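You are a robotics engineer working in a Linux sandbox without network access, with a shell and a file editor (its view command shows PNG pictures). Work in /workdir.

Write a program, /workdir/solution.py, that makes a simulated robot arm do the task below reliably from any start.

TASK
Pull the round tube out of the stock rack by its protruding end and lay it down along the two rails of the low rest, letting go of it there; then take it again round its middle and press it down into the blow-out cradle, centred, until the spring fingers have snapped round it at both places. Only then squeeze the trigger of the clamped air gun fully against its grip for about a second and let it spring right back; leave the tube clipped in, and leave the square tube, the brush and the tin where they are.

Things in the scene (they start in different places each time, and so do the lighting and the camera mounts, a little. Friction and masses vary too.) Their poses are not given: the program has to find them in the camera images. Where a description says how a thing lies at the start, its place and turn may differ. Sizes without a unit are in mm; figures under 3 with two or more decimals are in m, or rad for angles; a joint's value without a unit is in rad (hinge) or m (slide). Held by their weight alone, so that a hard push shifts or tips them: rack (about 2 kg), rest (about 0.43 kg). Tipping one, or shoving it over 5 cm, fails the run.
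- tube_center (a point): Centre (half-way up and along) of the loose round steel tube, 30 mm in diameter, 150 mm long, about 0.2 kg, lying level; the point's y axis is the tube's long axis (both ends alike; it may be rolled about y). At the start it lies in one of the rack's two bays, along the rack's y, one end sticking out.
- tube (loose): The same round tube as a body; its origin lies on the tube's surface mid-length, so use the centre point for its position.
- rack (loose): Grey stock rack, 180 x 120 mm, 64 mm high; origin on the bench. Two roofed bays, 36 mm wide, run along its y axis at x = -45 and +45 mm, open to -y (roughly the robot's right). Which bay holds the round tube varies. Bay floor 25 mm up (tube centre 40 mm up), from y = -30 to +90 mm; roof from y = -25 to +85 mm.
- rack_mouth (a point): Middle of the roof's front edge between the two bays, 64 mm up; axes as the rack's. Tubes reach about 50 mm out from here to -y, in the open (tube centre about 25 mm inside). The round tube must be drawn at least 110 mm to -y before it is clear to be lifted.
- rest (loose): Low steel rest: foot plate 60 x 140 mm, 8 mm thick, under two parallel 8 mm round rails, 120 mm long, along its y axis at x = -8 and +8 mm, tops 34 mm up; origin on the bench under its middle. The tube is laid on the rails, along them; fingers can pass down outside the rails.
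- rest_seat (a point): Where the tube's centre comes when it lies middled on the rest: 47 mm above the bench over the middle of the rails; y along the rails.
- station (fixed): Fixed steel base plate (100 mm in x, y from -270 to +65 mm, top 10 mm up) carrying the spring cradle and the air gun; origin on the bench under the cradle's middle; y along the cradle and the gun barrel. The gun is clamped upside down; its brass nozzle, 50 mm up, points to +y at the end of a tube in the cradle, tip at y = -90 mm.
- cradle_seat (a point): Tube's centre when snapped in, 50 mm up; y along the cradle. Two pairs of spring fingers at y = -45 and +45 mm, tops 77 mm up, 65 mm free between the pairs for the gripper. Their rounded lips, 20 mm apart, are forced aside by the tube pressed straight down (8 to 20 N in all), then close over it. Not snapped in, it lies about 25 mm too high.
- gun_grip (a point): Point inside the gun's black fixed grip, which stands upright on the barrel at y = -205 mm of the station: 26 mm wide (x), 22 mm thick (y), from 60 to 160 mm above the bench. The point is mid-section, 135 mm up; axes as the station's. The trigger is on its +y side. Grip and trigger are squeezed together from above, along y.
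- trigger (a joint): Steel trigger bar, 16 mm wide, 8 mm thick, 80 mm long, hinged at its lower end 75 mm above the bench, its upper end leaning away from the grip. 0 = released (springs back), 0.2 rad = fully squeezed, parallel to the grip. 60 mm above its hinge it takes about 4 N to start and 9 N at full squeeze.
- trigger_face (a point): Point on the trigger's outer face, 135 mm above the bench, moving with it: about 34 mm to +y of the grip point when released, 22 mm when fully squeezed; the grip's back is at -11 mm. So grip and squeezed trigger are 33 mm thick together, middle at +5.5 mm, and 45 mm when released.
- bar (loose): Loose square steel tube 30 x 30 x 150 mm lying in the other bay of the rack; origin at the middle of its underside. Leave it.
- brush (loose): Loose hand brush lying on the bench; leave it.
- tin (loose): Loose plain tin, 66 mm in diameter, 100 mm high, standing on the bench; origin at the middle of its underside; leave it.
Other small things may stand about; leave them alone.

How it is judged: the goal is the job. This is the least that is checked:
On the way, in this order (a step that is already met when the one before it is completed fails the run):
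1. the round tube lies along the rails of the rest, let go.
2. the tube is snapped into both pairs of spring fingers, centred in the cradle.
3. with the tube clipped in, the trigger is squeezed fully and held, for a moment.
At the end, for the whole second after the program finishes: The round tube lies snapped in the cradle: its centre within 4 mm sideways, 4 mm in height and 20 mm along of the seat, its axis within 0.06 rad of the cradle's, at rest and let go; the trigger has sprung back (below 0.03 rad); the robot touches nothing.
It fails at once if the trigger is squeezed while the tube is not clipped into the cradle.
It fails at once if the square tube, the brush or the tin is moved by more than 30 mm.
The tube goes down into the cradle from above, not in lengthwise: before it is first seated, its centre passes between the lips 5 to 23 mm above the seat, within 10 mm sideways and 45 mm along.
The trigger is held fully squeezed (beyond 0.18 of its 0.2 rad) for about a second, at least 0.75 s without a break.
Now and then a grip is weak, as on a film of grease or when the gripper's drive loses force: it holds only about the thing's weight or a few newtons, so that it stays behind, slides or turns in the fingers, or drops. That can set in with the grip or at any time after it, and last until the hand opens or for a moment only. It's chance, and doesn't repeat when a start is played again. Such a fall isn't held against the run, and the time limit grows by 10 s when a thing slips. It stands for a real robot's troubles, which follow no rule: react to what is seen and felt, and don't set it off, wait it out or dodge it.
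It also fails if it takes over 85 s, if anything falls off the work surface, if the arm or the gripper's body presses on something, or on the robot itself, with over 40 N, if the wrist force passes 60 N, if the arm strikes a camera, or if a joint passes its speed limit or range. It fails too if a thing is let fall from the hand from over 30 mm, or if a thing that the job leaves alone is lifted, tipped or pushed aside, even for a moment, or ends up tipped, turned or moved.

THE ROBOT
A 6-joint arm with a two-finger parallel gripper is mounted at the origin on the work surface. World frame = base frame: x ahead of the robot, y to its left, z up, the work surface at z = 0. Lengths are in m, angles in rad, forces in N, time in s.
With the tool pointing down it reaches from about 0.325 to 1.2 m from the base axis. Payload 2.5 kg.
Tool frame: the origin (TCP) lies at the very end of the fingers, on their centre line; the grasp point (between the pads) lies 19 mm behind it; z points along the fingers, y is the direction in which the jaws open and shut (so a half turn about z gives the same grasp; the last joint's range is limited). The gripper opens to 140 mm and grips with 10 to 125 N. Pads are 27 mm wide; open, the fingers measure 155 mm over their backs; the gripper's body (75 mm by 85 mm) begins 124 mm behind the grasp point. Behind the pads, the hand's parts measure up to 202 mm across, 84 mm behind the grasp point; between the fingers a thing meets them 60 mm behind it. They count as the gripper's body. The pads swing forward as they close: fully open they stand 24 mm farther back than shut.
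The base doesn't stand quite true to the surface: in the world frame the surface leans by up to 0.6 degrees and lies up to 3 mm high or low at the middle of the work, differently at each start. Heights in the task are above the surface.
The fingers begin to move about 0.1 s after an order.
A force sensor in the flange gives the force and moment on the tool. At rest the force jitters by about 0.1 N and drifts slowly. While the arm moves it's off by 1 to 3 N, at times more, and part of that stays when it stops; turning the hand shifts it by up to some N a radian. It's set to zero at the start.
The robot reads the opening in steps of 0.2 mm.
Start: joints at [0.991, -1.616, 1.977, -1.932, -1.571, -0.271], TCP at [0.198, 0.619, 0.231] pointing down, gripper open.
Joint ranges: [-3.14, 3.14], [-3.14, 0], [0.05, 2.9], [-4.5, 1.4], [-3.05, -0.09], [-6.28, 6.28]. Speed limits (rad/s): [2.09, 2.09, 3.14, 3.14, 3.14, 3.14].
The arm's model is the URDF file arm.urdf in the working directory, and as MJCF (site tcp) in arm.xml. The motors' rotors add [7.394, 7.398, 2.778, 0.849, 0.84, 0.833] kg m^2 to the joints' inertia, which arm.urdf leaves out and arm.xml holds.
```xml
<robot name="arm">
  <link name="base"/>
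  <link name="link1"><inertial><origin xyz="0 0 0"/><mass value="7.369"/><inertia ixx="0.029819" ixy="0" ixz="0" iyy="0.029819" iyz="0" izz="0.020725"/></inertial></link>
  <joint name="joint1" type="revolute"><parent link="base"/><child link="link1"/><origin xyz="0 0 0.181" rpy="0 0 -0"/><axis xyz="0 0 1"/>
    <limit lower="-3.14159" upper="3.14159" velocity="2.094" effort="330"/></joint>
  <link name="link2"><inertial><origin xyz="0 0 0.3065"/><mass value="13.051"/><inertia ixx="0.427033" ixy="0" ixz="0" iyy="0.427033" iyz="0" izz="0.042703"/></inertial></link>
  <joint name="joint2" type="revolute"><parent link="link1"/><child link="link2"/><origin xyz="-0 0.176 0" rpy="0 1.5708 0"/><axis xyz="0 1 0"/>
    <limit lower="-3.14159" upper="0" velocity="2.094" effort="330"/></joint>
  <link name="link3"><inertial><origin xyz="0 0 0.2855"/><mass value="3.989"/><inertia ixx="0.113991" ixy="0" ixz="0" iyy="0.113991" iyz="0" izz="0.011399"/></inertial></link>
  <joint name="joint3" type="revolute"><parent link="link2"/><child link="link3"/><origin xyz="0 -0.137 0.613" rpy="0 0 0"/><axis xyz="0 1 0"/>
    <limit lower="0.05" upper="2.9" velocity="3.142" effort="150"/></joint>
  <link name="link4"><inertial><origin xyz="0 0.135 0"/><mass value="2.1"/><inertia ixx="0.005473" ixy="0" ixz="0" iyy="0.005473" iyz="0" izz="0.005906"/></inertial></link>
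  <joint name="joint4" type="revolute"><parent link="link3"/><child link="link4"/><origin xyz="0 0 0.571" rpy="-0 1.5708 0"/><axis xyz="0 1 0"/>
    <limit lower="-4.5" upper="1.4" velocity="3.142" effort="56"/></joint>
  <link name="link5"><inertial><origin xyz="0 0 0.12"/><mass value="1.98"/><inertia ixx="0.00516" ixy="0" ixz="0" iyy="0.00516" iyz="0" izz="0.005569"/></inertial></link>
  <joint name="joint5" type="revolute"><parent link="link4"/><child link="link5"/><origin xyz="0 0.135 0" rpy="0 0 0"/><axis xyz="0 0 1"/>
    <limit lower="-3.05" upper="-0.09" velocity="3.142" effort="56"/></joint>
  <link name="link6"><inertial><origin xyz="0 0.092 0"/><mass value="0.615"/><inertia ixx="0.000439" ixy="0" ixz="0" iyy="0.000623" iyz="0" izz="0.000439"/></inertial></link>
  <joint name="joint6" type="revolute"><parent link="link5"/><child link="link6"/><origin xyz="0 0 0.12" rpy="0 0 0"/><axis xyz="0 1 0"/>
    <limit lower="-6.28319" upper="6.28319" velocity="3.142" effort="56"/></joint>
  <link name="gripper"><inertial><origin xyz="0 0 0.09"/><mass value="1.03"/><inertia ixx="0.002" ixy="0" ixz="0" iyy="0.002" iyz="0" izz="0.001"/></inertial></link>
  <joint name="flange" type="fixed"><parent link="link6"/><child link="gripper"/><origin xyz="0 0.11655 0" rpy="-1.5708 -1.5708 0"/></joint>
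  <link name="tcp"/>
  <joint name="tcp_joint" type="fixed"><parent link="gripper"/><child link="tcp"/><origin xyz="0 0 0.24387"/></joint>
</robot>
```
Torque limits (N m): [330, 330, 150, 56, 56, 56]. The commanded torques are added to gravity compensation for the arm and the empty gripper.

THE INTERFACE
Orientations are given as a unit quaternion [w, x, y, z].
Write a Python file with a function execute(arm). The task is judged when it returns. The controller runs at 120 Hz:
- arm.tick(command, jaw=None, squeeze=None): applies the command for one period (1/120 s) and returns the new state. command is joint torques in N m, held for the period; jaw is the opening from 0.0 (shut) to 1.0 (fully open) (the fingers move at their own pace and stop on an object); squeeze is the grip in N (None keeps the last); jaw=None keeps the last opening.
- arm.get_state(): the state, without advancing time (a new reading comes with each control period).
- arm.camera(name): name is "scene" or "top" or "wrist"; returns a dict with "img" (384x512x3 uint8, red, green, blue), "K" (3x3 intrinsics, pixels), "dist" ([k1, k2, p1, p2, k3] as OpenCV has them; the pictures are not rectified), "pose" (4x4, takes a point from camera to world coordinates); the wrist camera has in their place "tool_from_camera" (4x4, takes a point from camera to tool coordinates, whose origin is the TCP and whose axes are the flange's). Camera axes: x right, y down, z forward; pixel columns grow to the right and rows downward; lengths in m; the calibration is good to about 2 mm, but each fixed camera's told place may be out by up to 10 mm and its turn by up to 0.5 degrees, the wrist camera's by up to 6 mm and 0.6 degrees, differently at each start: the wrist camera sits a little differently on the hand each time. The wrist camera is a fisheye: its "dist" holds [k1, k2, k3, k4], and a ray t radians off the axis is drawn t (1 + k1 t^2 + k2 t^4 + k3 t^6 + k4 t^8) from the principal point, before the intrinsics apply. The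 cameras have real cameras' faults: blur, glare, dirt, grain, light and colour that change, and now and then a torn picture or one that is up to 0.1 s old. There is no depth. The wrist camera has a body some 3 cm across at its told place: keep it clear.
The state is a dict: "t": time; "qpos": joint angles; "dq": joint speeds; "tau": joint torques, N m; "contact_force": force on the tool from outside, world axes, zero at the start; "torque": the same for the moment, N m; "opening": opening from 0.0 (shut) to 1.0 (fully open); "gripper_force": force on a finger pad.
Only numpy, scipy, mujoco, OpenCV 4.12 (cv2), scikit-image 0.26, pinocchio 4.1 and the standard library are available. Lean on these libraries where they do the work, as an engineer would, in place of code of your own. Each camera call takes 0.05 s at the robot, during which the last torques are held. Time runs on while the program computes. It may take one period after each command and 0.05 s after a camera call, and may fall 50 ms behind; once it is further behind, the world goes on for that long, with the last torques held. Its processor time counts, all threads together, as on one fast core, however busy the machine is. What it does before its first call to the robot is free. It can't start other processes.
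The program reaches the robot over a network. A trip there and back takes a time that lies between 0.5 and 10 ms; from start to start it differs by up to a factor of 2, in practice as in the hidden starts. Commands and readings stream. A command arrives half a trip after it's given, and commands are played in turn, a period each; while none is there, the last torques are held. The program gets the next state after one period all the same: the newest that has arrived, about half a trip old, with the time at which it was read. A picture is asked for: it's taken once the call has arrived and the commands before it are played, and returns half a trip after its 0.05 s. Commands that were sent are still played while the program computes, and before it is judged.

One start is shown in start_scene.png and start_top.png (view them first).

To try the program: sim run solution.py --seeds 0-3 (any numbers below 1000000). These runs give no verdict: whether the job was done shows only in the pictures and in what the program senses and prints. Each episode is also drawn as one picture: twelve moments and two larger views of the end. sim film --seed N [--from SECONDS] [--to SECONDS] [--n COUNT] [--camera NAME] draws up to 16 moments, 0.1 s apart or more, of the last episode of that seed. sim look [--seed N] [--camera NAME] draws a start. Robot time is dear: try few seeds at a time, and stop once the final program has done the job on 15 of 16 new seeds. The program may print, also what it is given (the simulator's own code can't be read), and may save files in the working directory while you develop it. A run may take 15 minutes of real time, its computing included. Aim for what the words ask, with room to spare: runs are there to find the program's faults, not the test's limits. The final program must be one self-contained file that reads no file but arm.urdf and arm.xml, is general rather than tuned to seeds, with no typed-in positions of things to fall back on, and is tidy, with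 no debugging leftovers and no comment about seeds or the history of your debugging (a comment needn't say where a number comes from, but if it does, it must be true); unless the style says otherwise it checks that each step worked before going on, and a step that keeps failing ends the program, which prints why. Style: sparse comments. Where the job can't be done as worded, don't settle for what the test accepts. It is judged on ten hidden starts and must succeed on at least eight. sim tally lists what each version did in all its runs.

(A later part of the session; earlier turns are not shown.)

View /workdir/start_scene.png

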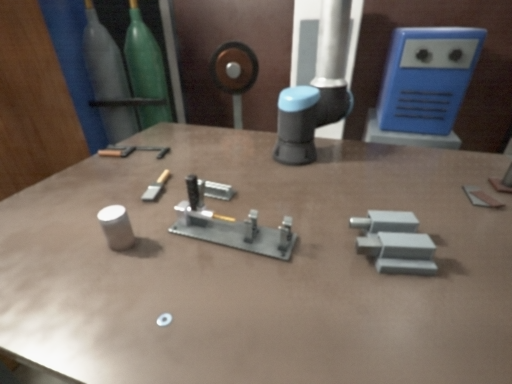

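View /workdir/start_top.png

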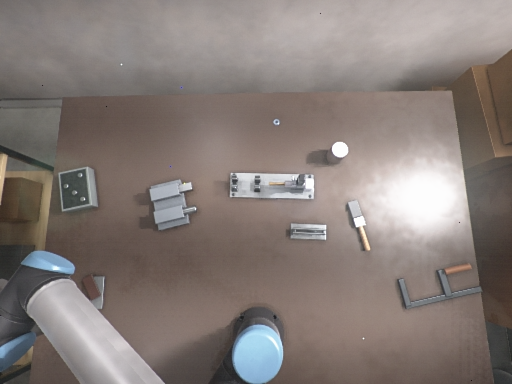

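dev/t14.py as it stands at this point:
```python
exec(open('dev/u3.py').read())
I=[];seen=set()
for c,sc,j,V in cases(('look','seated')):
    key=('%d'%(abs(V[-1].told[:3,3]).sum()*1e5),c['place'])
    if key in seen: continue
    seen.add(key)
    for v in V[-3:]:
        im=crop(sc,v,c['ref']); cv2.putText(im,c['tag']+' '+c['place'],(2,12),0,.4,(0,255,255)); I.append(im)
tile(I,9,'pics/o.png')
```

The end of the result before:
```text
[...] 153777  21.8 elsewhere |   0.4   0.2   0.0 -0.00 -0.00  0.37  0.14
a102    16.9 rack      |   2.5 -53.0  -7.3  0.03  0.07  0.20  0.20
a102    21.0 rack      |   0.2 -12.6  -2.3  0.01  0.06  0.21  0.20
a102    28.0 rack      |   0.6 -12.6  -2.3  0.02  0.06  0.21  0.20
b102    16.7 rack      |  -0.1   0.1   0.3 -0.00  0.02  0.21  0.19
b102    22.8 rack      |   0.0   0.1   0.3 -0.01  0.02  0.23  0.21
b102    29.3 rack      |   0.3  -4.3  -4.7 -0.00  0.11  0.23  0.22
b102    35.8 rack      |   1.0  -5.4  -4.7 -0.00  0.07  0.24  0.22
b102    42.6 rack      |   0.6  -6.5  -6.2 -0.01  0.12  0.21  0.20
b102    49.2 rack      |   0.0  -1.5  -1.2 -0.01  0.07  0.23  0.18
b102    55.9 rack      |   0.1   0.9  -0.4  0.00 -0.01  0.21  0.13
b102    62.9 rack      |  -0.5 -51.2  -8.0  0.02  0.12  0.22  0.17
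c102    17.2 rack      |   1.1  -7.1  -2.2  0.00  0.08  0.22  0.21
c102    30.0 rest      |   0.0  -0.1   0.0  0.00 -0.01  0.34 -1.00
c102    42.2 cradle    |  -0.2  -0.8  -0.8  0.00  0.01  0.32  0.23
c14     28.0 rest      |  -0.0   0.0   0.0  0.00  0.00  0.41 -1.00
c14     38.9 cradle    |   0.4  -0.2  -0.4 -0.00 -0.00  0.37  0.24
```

```bash
cd /workdir && awk 'length>120{print FNR": "length}' solution.py; OMP_NUM_THREADS=1 timeout 600 python dev/t11.py 2>&1 | tail -8; sim run solution.py --seeds 104-107; sim tally | tail -1
```

```text
trigger held 1.0 gap 0.03324398801486751
trigger held 1.0 gap 0.03324502526763552
trigger held 1.0 gap 0.033253653064475246
Traceback (most recent call last):
  File "/workdir/dev/t11.py", line 25, in <module>
    out.append('sw %.2f room %.0f r %.3f route %d z %.3f rest %.0f'%(heading(relative(sc.pose('rack'),p[-1])),1e3*clearance(sc,p,loaded_spheres(g),('station','rest')),np.linalg.norm((p[-1]@g)[:2,3]),len(rt),rt[0][2,3],1e3*clearance(sc,[j.seat('rest',REST_Z)],loaded_spheres(g,.056),('station','tin'))))
                                                                                                                  ~~~~~~~~~^^^^^^^^^^^^^^^^^^^^^^^^^^^^^^^^^^^^^^^^^^^
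TypeError: clearance() takes 3 positional arguments but 4 were given
seed 104: ran (56.78 s, 0.07 s of it while the program computed)
  peaks (forces smoothed over 0.04 s; joint_speed as a share of its limit): {'wrist_N': 17.59, 'joint_speed': 0.64}
  printed:
    15.3 s: the grip gave way; trying again
    34.8 s: the grip is weak; trying again
    Done: the tube is clipped in and blown out.
seed 105: ran (45.55 s)
  peaks (forces smoothed over 0.04 s; joint_speed as a share of its limit): {'wrist_N': 18.97, 'joint_speed': 0.62}
  printed:
    Done: the tube is clipped in and blown out.
seed 106: ran (59.77 s)
  peaks (forces smoothed over 0.04 s; joint_speed as a share of its limit): {'wrist_N': 19.64, 'joint_speed': 0.61}
  printed:
    32.2 s: the grip gave way; trying again
    Done: the tube is clipped in and blown out.
seed 107: ran (51.32 s, 0.11 s of it while the program computed)
  peaks (forces smoothed over 0.04 s; joint_speed as a share of its limit): {'wrist_N': 18.16, 'joint_speed': 0.62}
  printed:
    Done: the tube is clipped in and blown out.
seed 104 drawn, picture: /workdir/pics/film_44_104.png
seed 105 drawn, picture: /workdir/pics/film_44_105.png
seed 106 drawn, picture: /workdir/pics/film_44_106.png
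seed 107 drawn, picture: /workdir/pics/film_44_107.png
4 run
version 20, solution.py as it stands: 4 runs, on seeds 104-107; peak wrist force 20 N, highest fall 0 mm, largest shift of a thing to be left alone 0 mm
```

View /workdir/pics/film_44_104.png

View /workdir/pics/film_44_106.png

View /workdir/pics/film_44_107.png

View /workdir/pics/film_44_105.png

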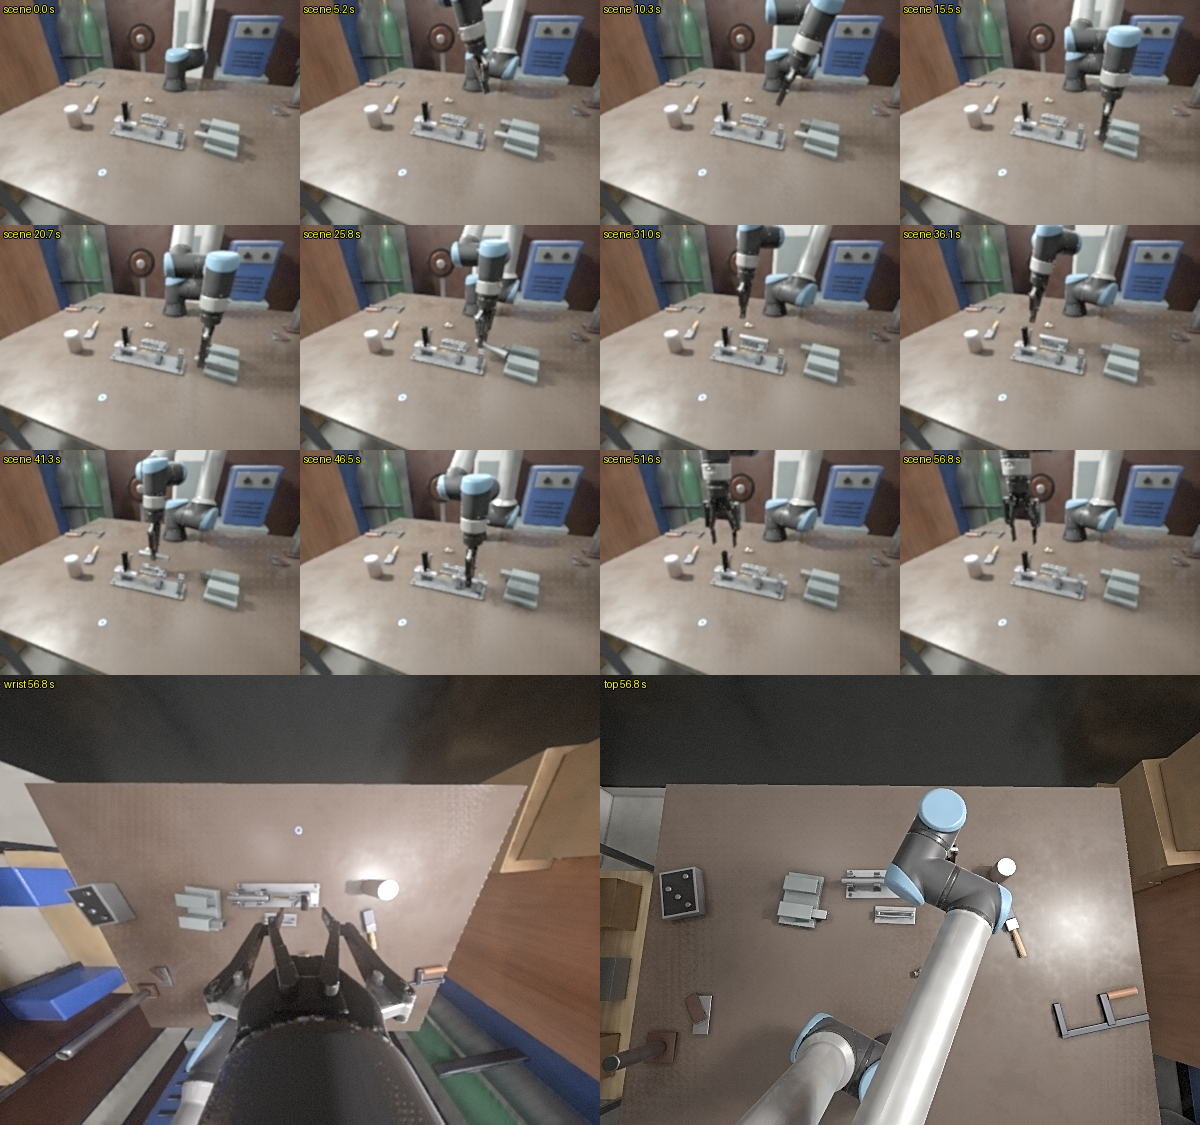

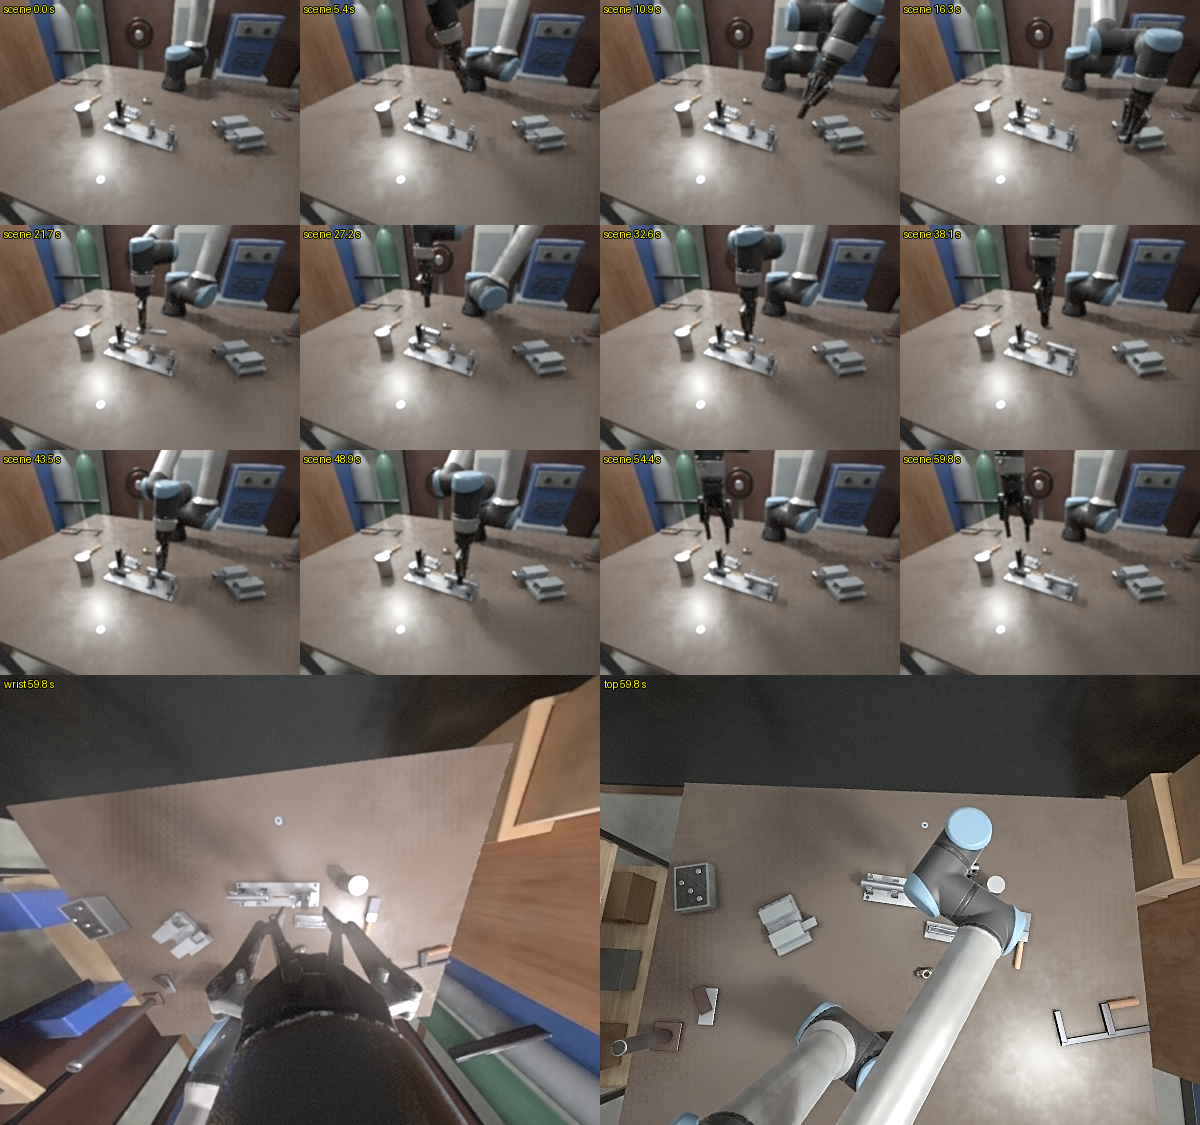

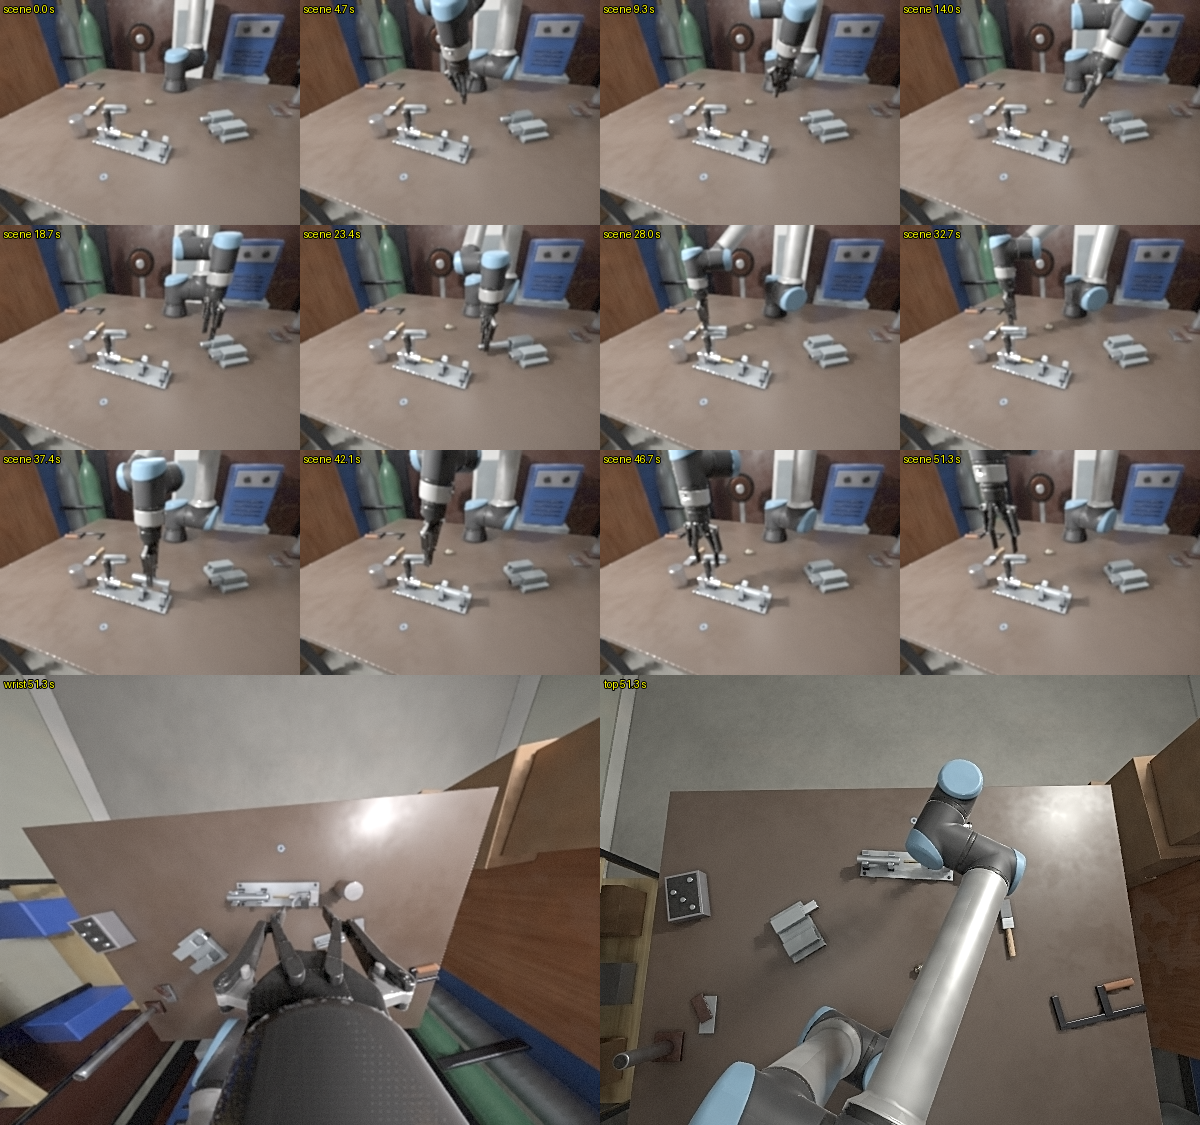

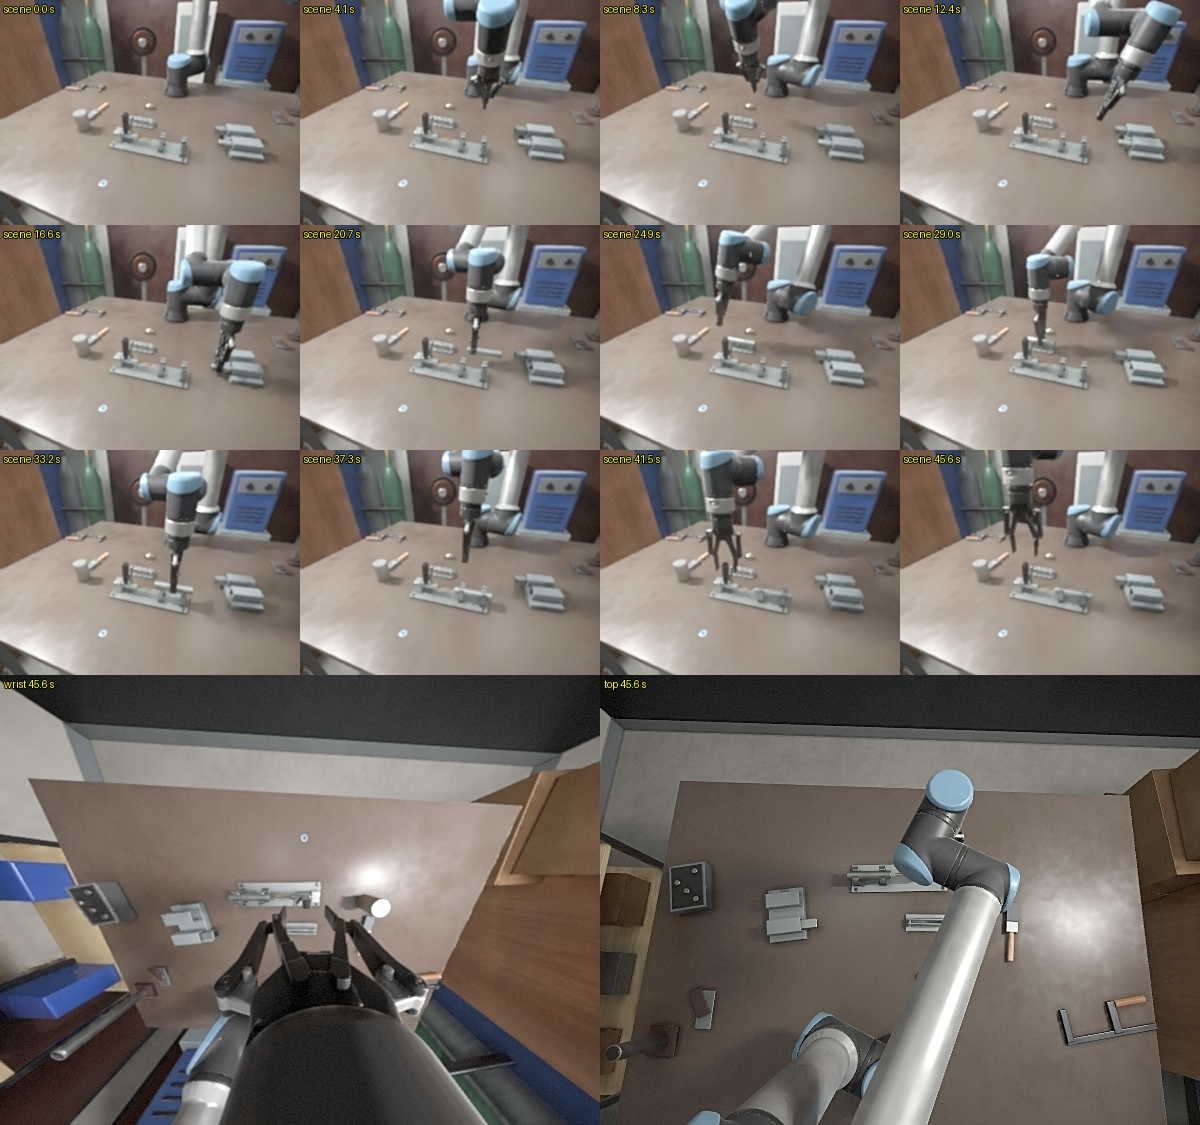

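```bash
cd /workdir && sim run solution.py --seeds 108-111; sim tally | tail -1
```

```text
seed 108: ran (43.81 s, 0.11 s of it while the program computed)
  peaks (forces smoothed over 0.04 s; joint_speed as a share of its limit): {'wrist_N': 19.16, 'joint_speed': 0.61}
  printed:
    Done: the tube is clipped in and blown out.
seed 109: ran (43.6 s, 0.07 s of it while the program computed)
  peaks (forces smoothed over 0.04 s; joint_speed as a share of its limit): {'wrist_N': 19.7, 'joint_speed': 0.6}
  printed:
    Done: the tube is clipped in and blown out.
seed 110: ran (51.77 s, 0.29 s of it while the program computed)
  peaks (forces smoothed over 0.04 s; joint_speed as a share of its limit): {'wrist_N': 18.52, 'joint_speed': 0.58}
  printed:
    29.7 s: the grip is weak; trying again
    Done: the tube is clipped in and blown out.
seed 111: ran (53.67 s, 0.23 s of it while the program computed)
  peaks (forces smoothed over 0.04 s; joint_speed as a share of its limit): {'wrist_N': 18.31, 'joint_speed': 0.61}
  printed:
    18.1 s: the tube has moved in the fingers; trying again
    Done: the tube is clipped in and blown out.
seed 108 drawn, picture: /workdir/pics/film_48_108.png
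seed 109 drawn, picture: /workdir/pics/film_48_109.png
seed 110 drawn, picture: /workdir/pics/film_48_110.png
seed 111 drawn, picture: /workdir/pics/film_48_111.png
4 run
version 20, solution.py as it stands: 8 runs, on seeds 104-111; peak wrist force 20 N, highest fall 0 mm, largest shift of a thing to be left alone 0 mm
```

```bash
cd /workdir && cat > dev/sheet.py <<'EOF'
import cv2,sys,glob,numpy as np,os
rows=[]
for s in sys.argv[1:]:
    im=cv2.imread(max(glob.glob(f'pics/film_*_{s}.png'),key=os.path.getmtime))
    c=[im[r*225+70:r*225+185,k*300+50:k*300+280] for r in range(3) for k in range(4)]
    t=np.vstack([np.hstack(c[:6]),np.hstack(c[6:])])
    end=cv2.resize(im[675+170:675+285,150:400],None,fx=2,fy=2,interpolation=cv2.INTER_CUBIC)
    row=np.hstack([t,end]); cv2.putText(row,s,(3,18),0,.6,(0,255,255),2); rows.append(row)
cv2.imwrite('pics/o.png',np.vstack(rows))
EOF
python dev/sheet.py 108 109 110 111
```

View /workdir/pics/o.png

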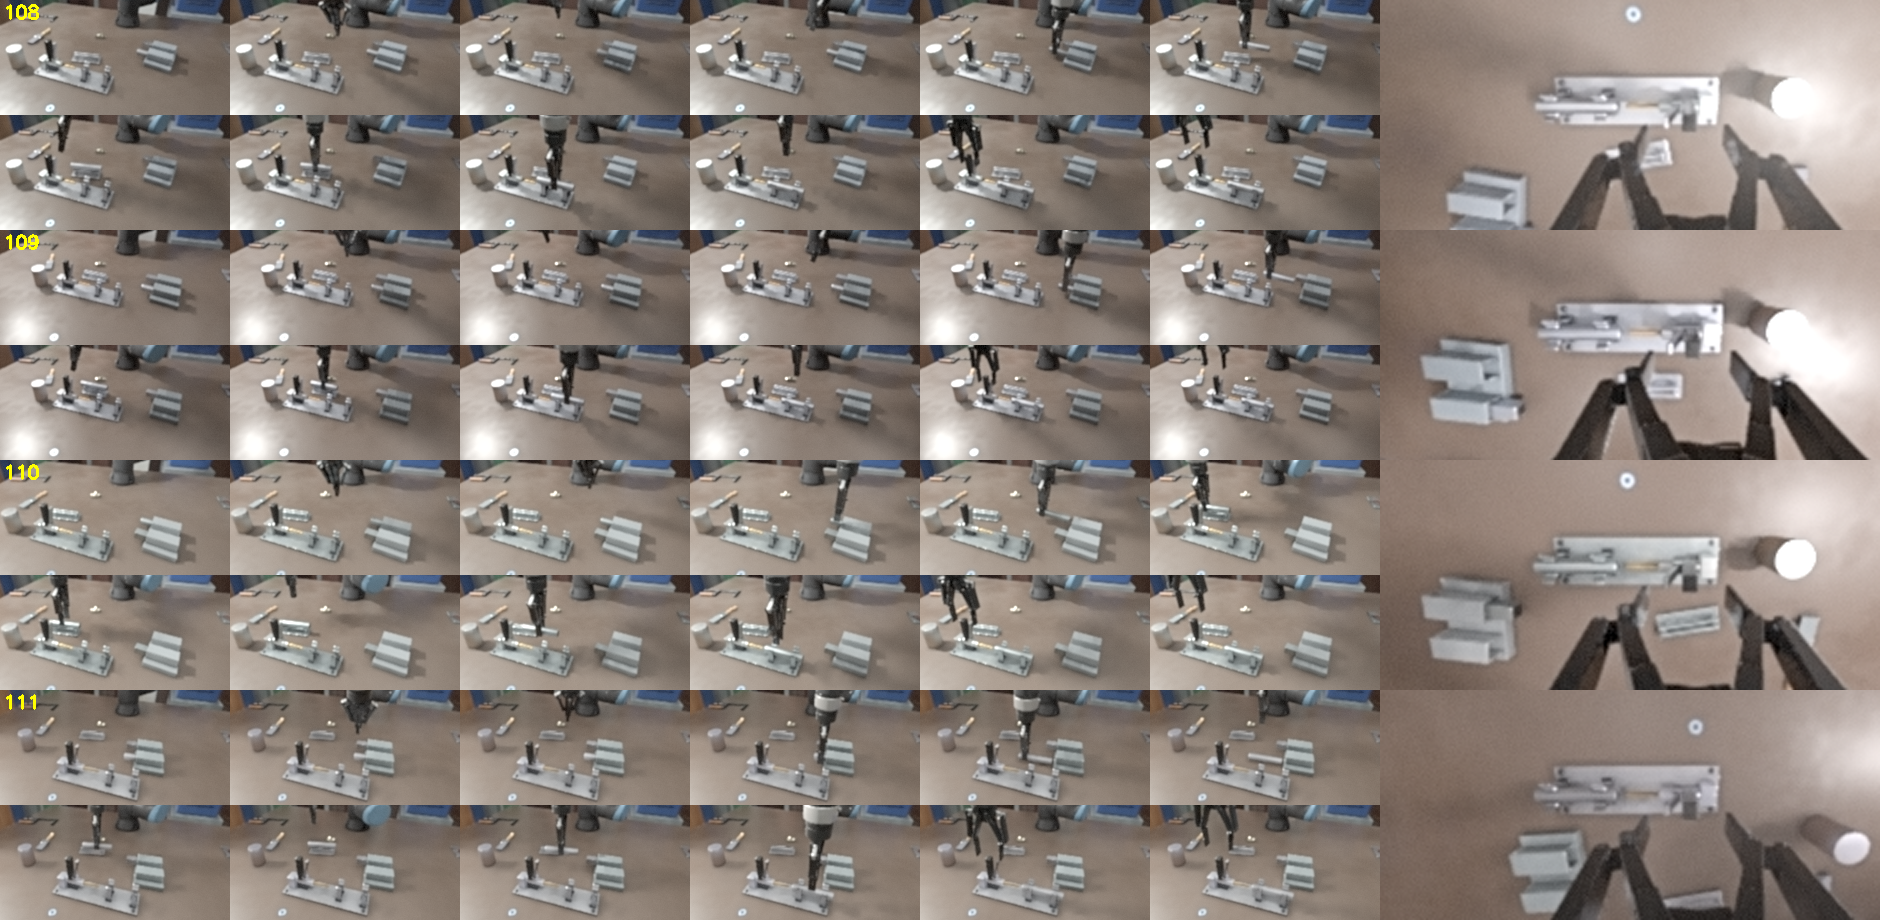

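```bash
cd /workdir && sim run solution.py --seeds 112-115; sim tally | tail -1; python dev/sheet.py 112 113 114 115
```

View /workdir/pics/o.png

```text
seed 112: ran (45.32 s, 0.26 s of it while the program computed)
  peaks (forces smoothed over 0.04 s; joint_speed as a share of its limit): {'wrist_N': 18.21, 'joint_speed': 0.62}
  printed:
    Done: the tube is clipped in and blown out.
seed 113: ran (43.62 s, 0.29 s of it while the program computed)
  peaks (forces smoothed over 0.04 s; joint_speed as a share of its limit): {'wrist_N': 18.78, 'joint_speed': 0.65}
  printed:
    Done: the tube is clipped in and blown out.
seed 114: ran (49.79 s, 0.29 s of it while the program computed)
  peaks (forces smoothed over 0.04 s; joint_speed as a share of its limit): {'wrist_N': 19.5, 'joint_speed': 0.61}
  printed:
    28.1 s: the grip is weak; trying again
    Done: the tube is clipped in and blown out.
seed 115: ran (57.78 s, 0.73 s of it while the program computed)
  peaks (forces smoothed over 0.04 s; joint_speed as a share of its limit): {'wrist_N': 19.23, 'joint_speed': 0.56}
  printed:
    20.1 s: the tube has moved in the fingers; trying again
    Done: the tube is clipped in and blown out.
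seed 112 drawn, picture: /workdir/pics/film_52_112.png
seed 113 drawn, picture: /workdir/pics/film_52_113.png
seed 114 drawn, picture: /workdir/pics/film_52_114.png
seed 115 drawn, picture: /workdir/pics/film_52_115.png
4 run
version 20, solution.py as it stands: 12 runs, on seeds 104-115; peak wrist force 20 N, highest fall 0 mm, largest shift of a thing to be left alone 0 mm
```

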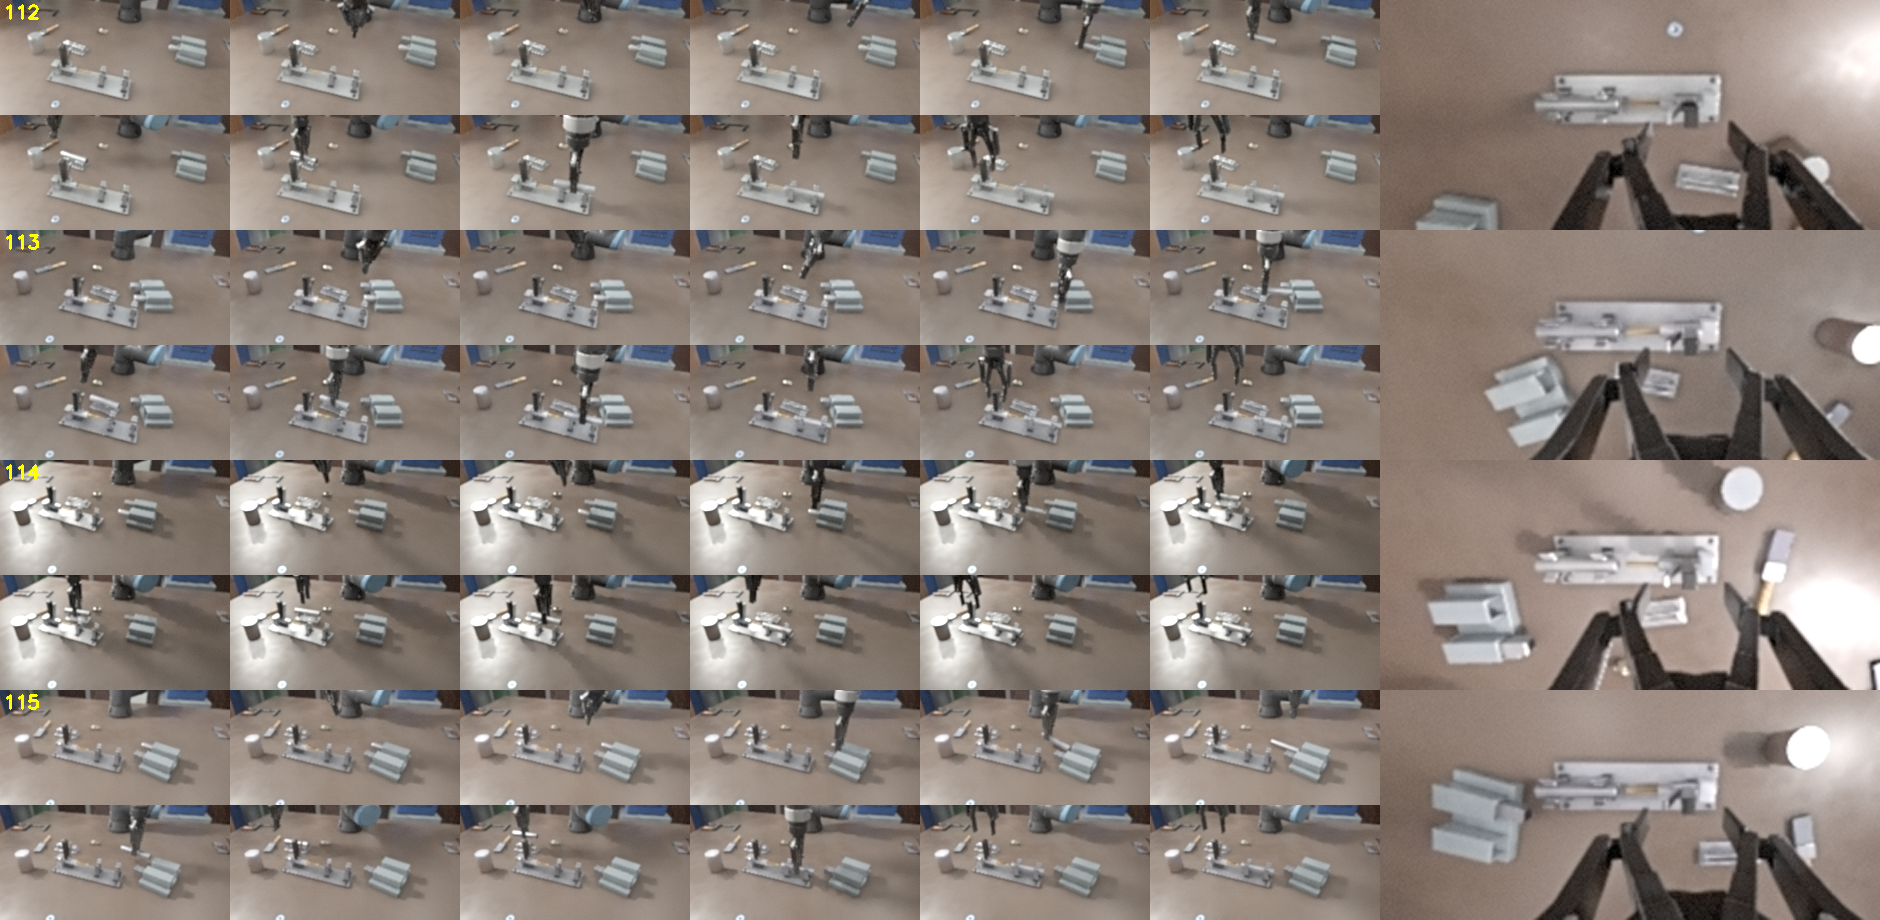

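```bash
cd /workdir && sim run solution.py --seeds 116-119; sim tally | tail -7; python dev/sheet.py 116 117 118 119
```

View /workdir/pics/o.png

```text
seed 116: ran (45.49 s, 0.23 s of it while the program computed)
  peaks (forces smoothed over 0.04 s; joint_speed as a share of its limit): {'wrist_N': 19.29, 'joint_speed': 0.61}
  printed:
    Done: the tube is clipped in and blown out.
seed 117: ran (45.98 s, 0.34 s of it while the program computed)
  peaks (forces smoothed over 0.04 s; joint_speed as a share of its limit): {'wrist_N': 18.95, 'joint_speed': 0.6}
  printed:
    Done: the tube is clipped in and blown out.
seed 118: ran (45.63 s, 0.17 s of it while the program computed)
  peaks (forces smoothed over 0.04 s; joint_speed as a share of its limit): {'wrist_N': 18.49, 'joint_speed': 0.57}
  printed:
    Done: the tube is clipped in and blown out.
seed 119: ran (46.87 s, 0.22 s of it while the program computed)
  peaks (forces smoothed over 0.04 s; joint_speed as a share of its limit): {'wrist_N': 18.6, 'joint_speed': 0.64}
  printed:
    Done: the tube is clipped in and blown out.
seed 116 drawn, picture: /workdir/pics/film_56_116.png
seed 117 drawn, picture: /workdir/pics/film_56_117.png
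seed 118 drawn, picture: /workdir/pics/film_56_118.png
seed 119 drawn, picture: /workdir/pics/film_56_119.png
4 run
version 14, dev/try.py: 2 runs, on seeds 23,29; peak wrist force 20 N, highest fall 0 mm, largest shift of a thing to be left alone 0 mm
version 15, solution.py: 4 runs, on seeds 100-103; peak wrist force 20 N, highest fall 2 mm, largest shift of a thing to be left alone 25 mm
version 16, dev/try.py: 1 runs, on seeds 102; peak wrist force 4 N, highest fall 0 mm, largest shift of a thing to be left alone 0 mm
version 17, dev/try.py: 1 runs, on seeds 102; peak wrist force 19 N, highest fall 3 mm, largest shift of a thing to be left alone 0 mm
version 18, dev/try.py: 1 runs, on seeds 102; peak wrist force 6 N, highest fall 2 mm, largest shift of a thing to be left alone 0 mm
version 19, dev/try.py: 2 runs, on seeds 14,102; peak wrist force 19 N, highest fall 1 mm, largest shift of a thing to be left alone 0 mm
version 20, solution.py as it stands: 16 runs, on seeds 104-119; peak wrist force 20 N, highest fall 0 mm, largest shift of a thing to be left alone 0 mm
```

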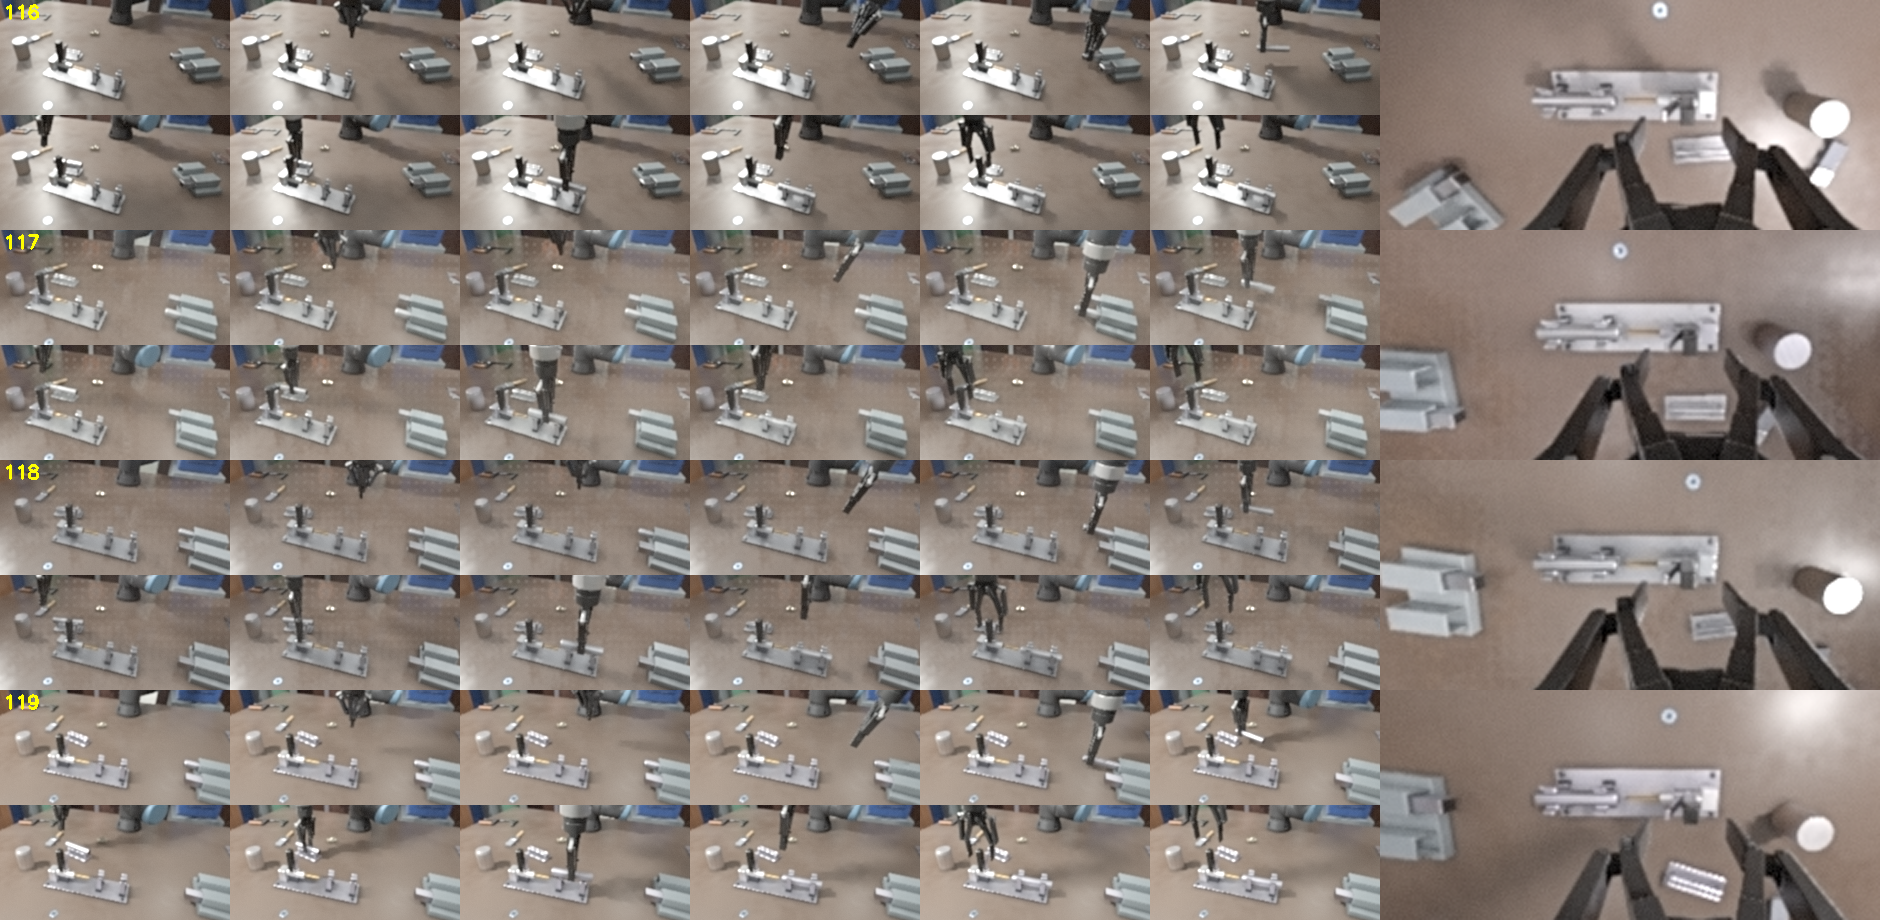

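```bash
cd /workdir && python - <<'EOF'
import pickle,numpy as np
for tag in('c102','c14'):
    L=pickle.load(open(f'data/run_{tag}.pkl','rb')); T=L['ticks']
    t0=[m[1] for m in L['marks'] if m[0]=='squeeze_trigger'][0]
    S=T[T[:,0]>t0+1.2]; gap=S[:,19]*140+S[:,20]*.055
    k=np.flatnonzero((gap<34.2)&(S[:,20]>3))
    print(tag,'held %.2f s'%(S[k[-1],0]-S[k[0],0]),'unbroken',np.all(np.diff(k)==1),'gap %.1f'%np.median(gap[k]))
EOF
grep -nE "DBG|seed|pickle|open\(|TODO" solution.py; grep -n "print(\|  # \|^# [A-Z]\|    # " solution.py; wc -l solution.py; grep -nE "^(import|from)" solution.py
```

```text
c102 held 1.05 s unbroken True gap 33.3
c14 held 1.05 s unbroken True gap 33.3
22:FINGER_GIVE = 5.5e-5  # m per N by which the opening reads low under load
274:        if len(shots) == 3:  # the median of three drops a torn or stale picture
508:# How a tube may lie: how far it may be from the guess (along and about its axes), and a handicap for that freedom.
615:    HAND_LEVER = 0.31  # kg m: wrist moment per acceleration of the hand
691:        # The reading is about a period old, so it is compared with the reference of that time.
826:    # A level tube is lifted off the floor. A tipped one touches the roof: its rear keeps its height.
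983:    # -- finding the tube
1051:    # -- holding the tube
1078:        # A light touch comes first: a full squeeze on a misjudged tube would shift what holds it.
1178:    # -- the steps
1185:        # A soft last joint lets the bay's walls steer the tube instead of the tube turning the rack.
1241:                print(f"{self.robot.state['t']:.1f} s: {slip}; trying again")
1271:            # The trigger presses on the opening finger for as long as it follows it.
1277:            print(f"{robot.state['t']:.1f} s: the trigger was not held fully; trying again")
1290:        print("Done: the tube is clipped in and blown out.")
1292:        print("Stopped:", reason)
1293 solution.py
6:import time
7:from collections import deque, namedtuple
9:import cv2
10:import mujoco
11:import numpy as np
12:from scipy import fft
13:from scipy.interpolate import PchipInterpolator
14:from scipy.optimize import least_squares
15:from scipy.spatial.transform import Rotation
```

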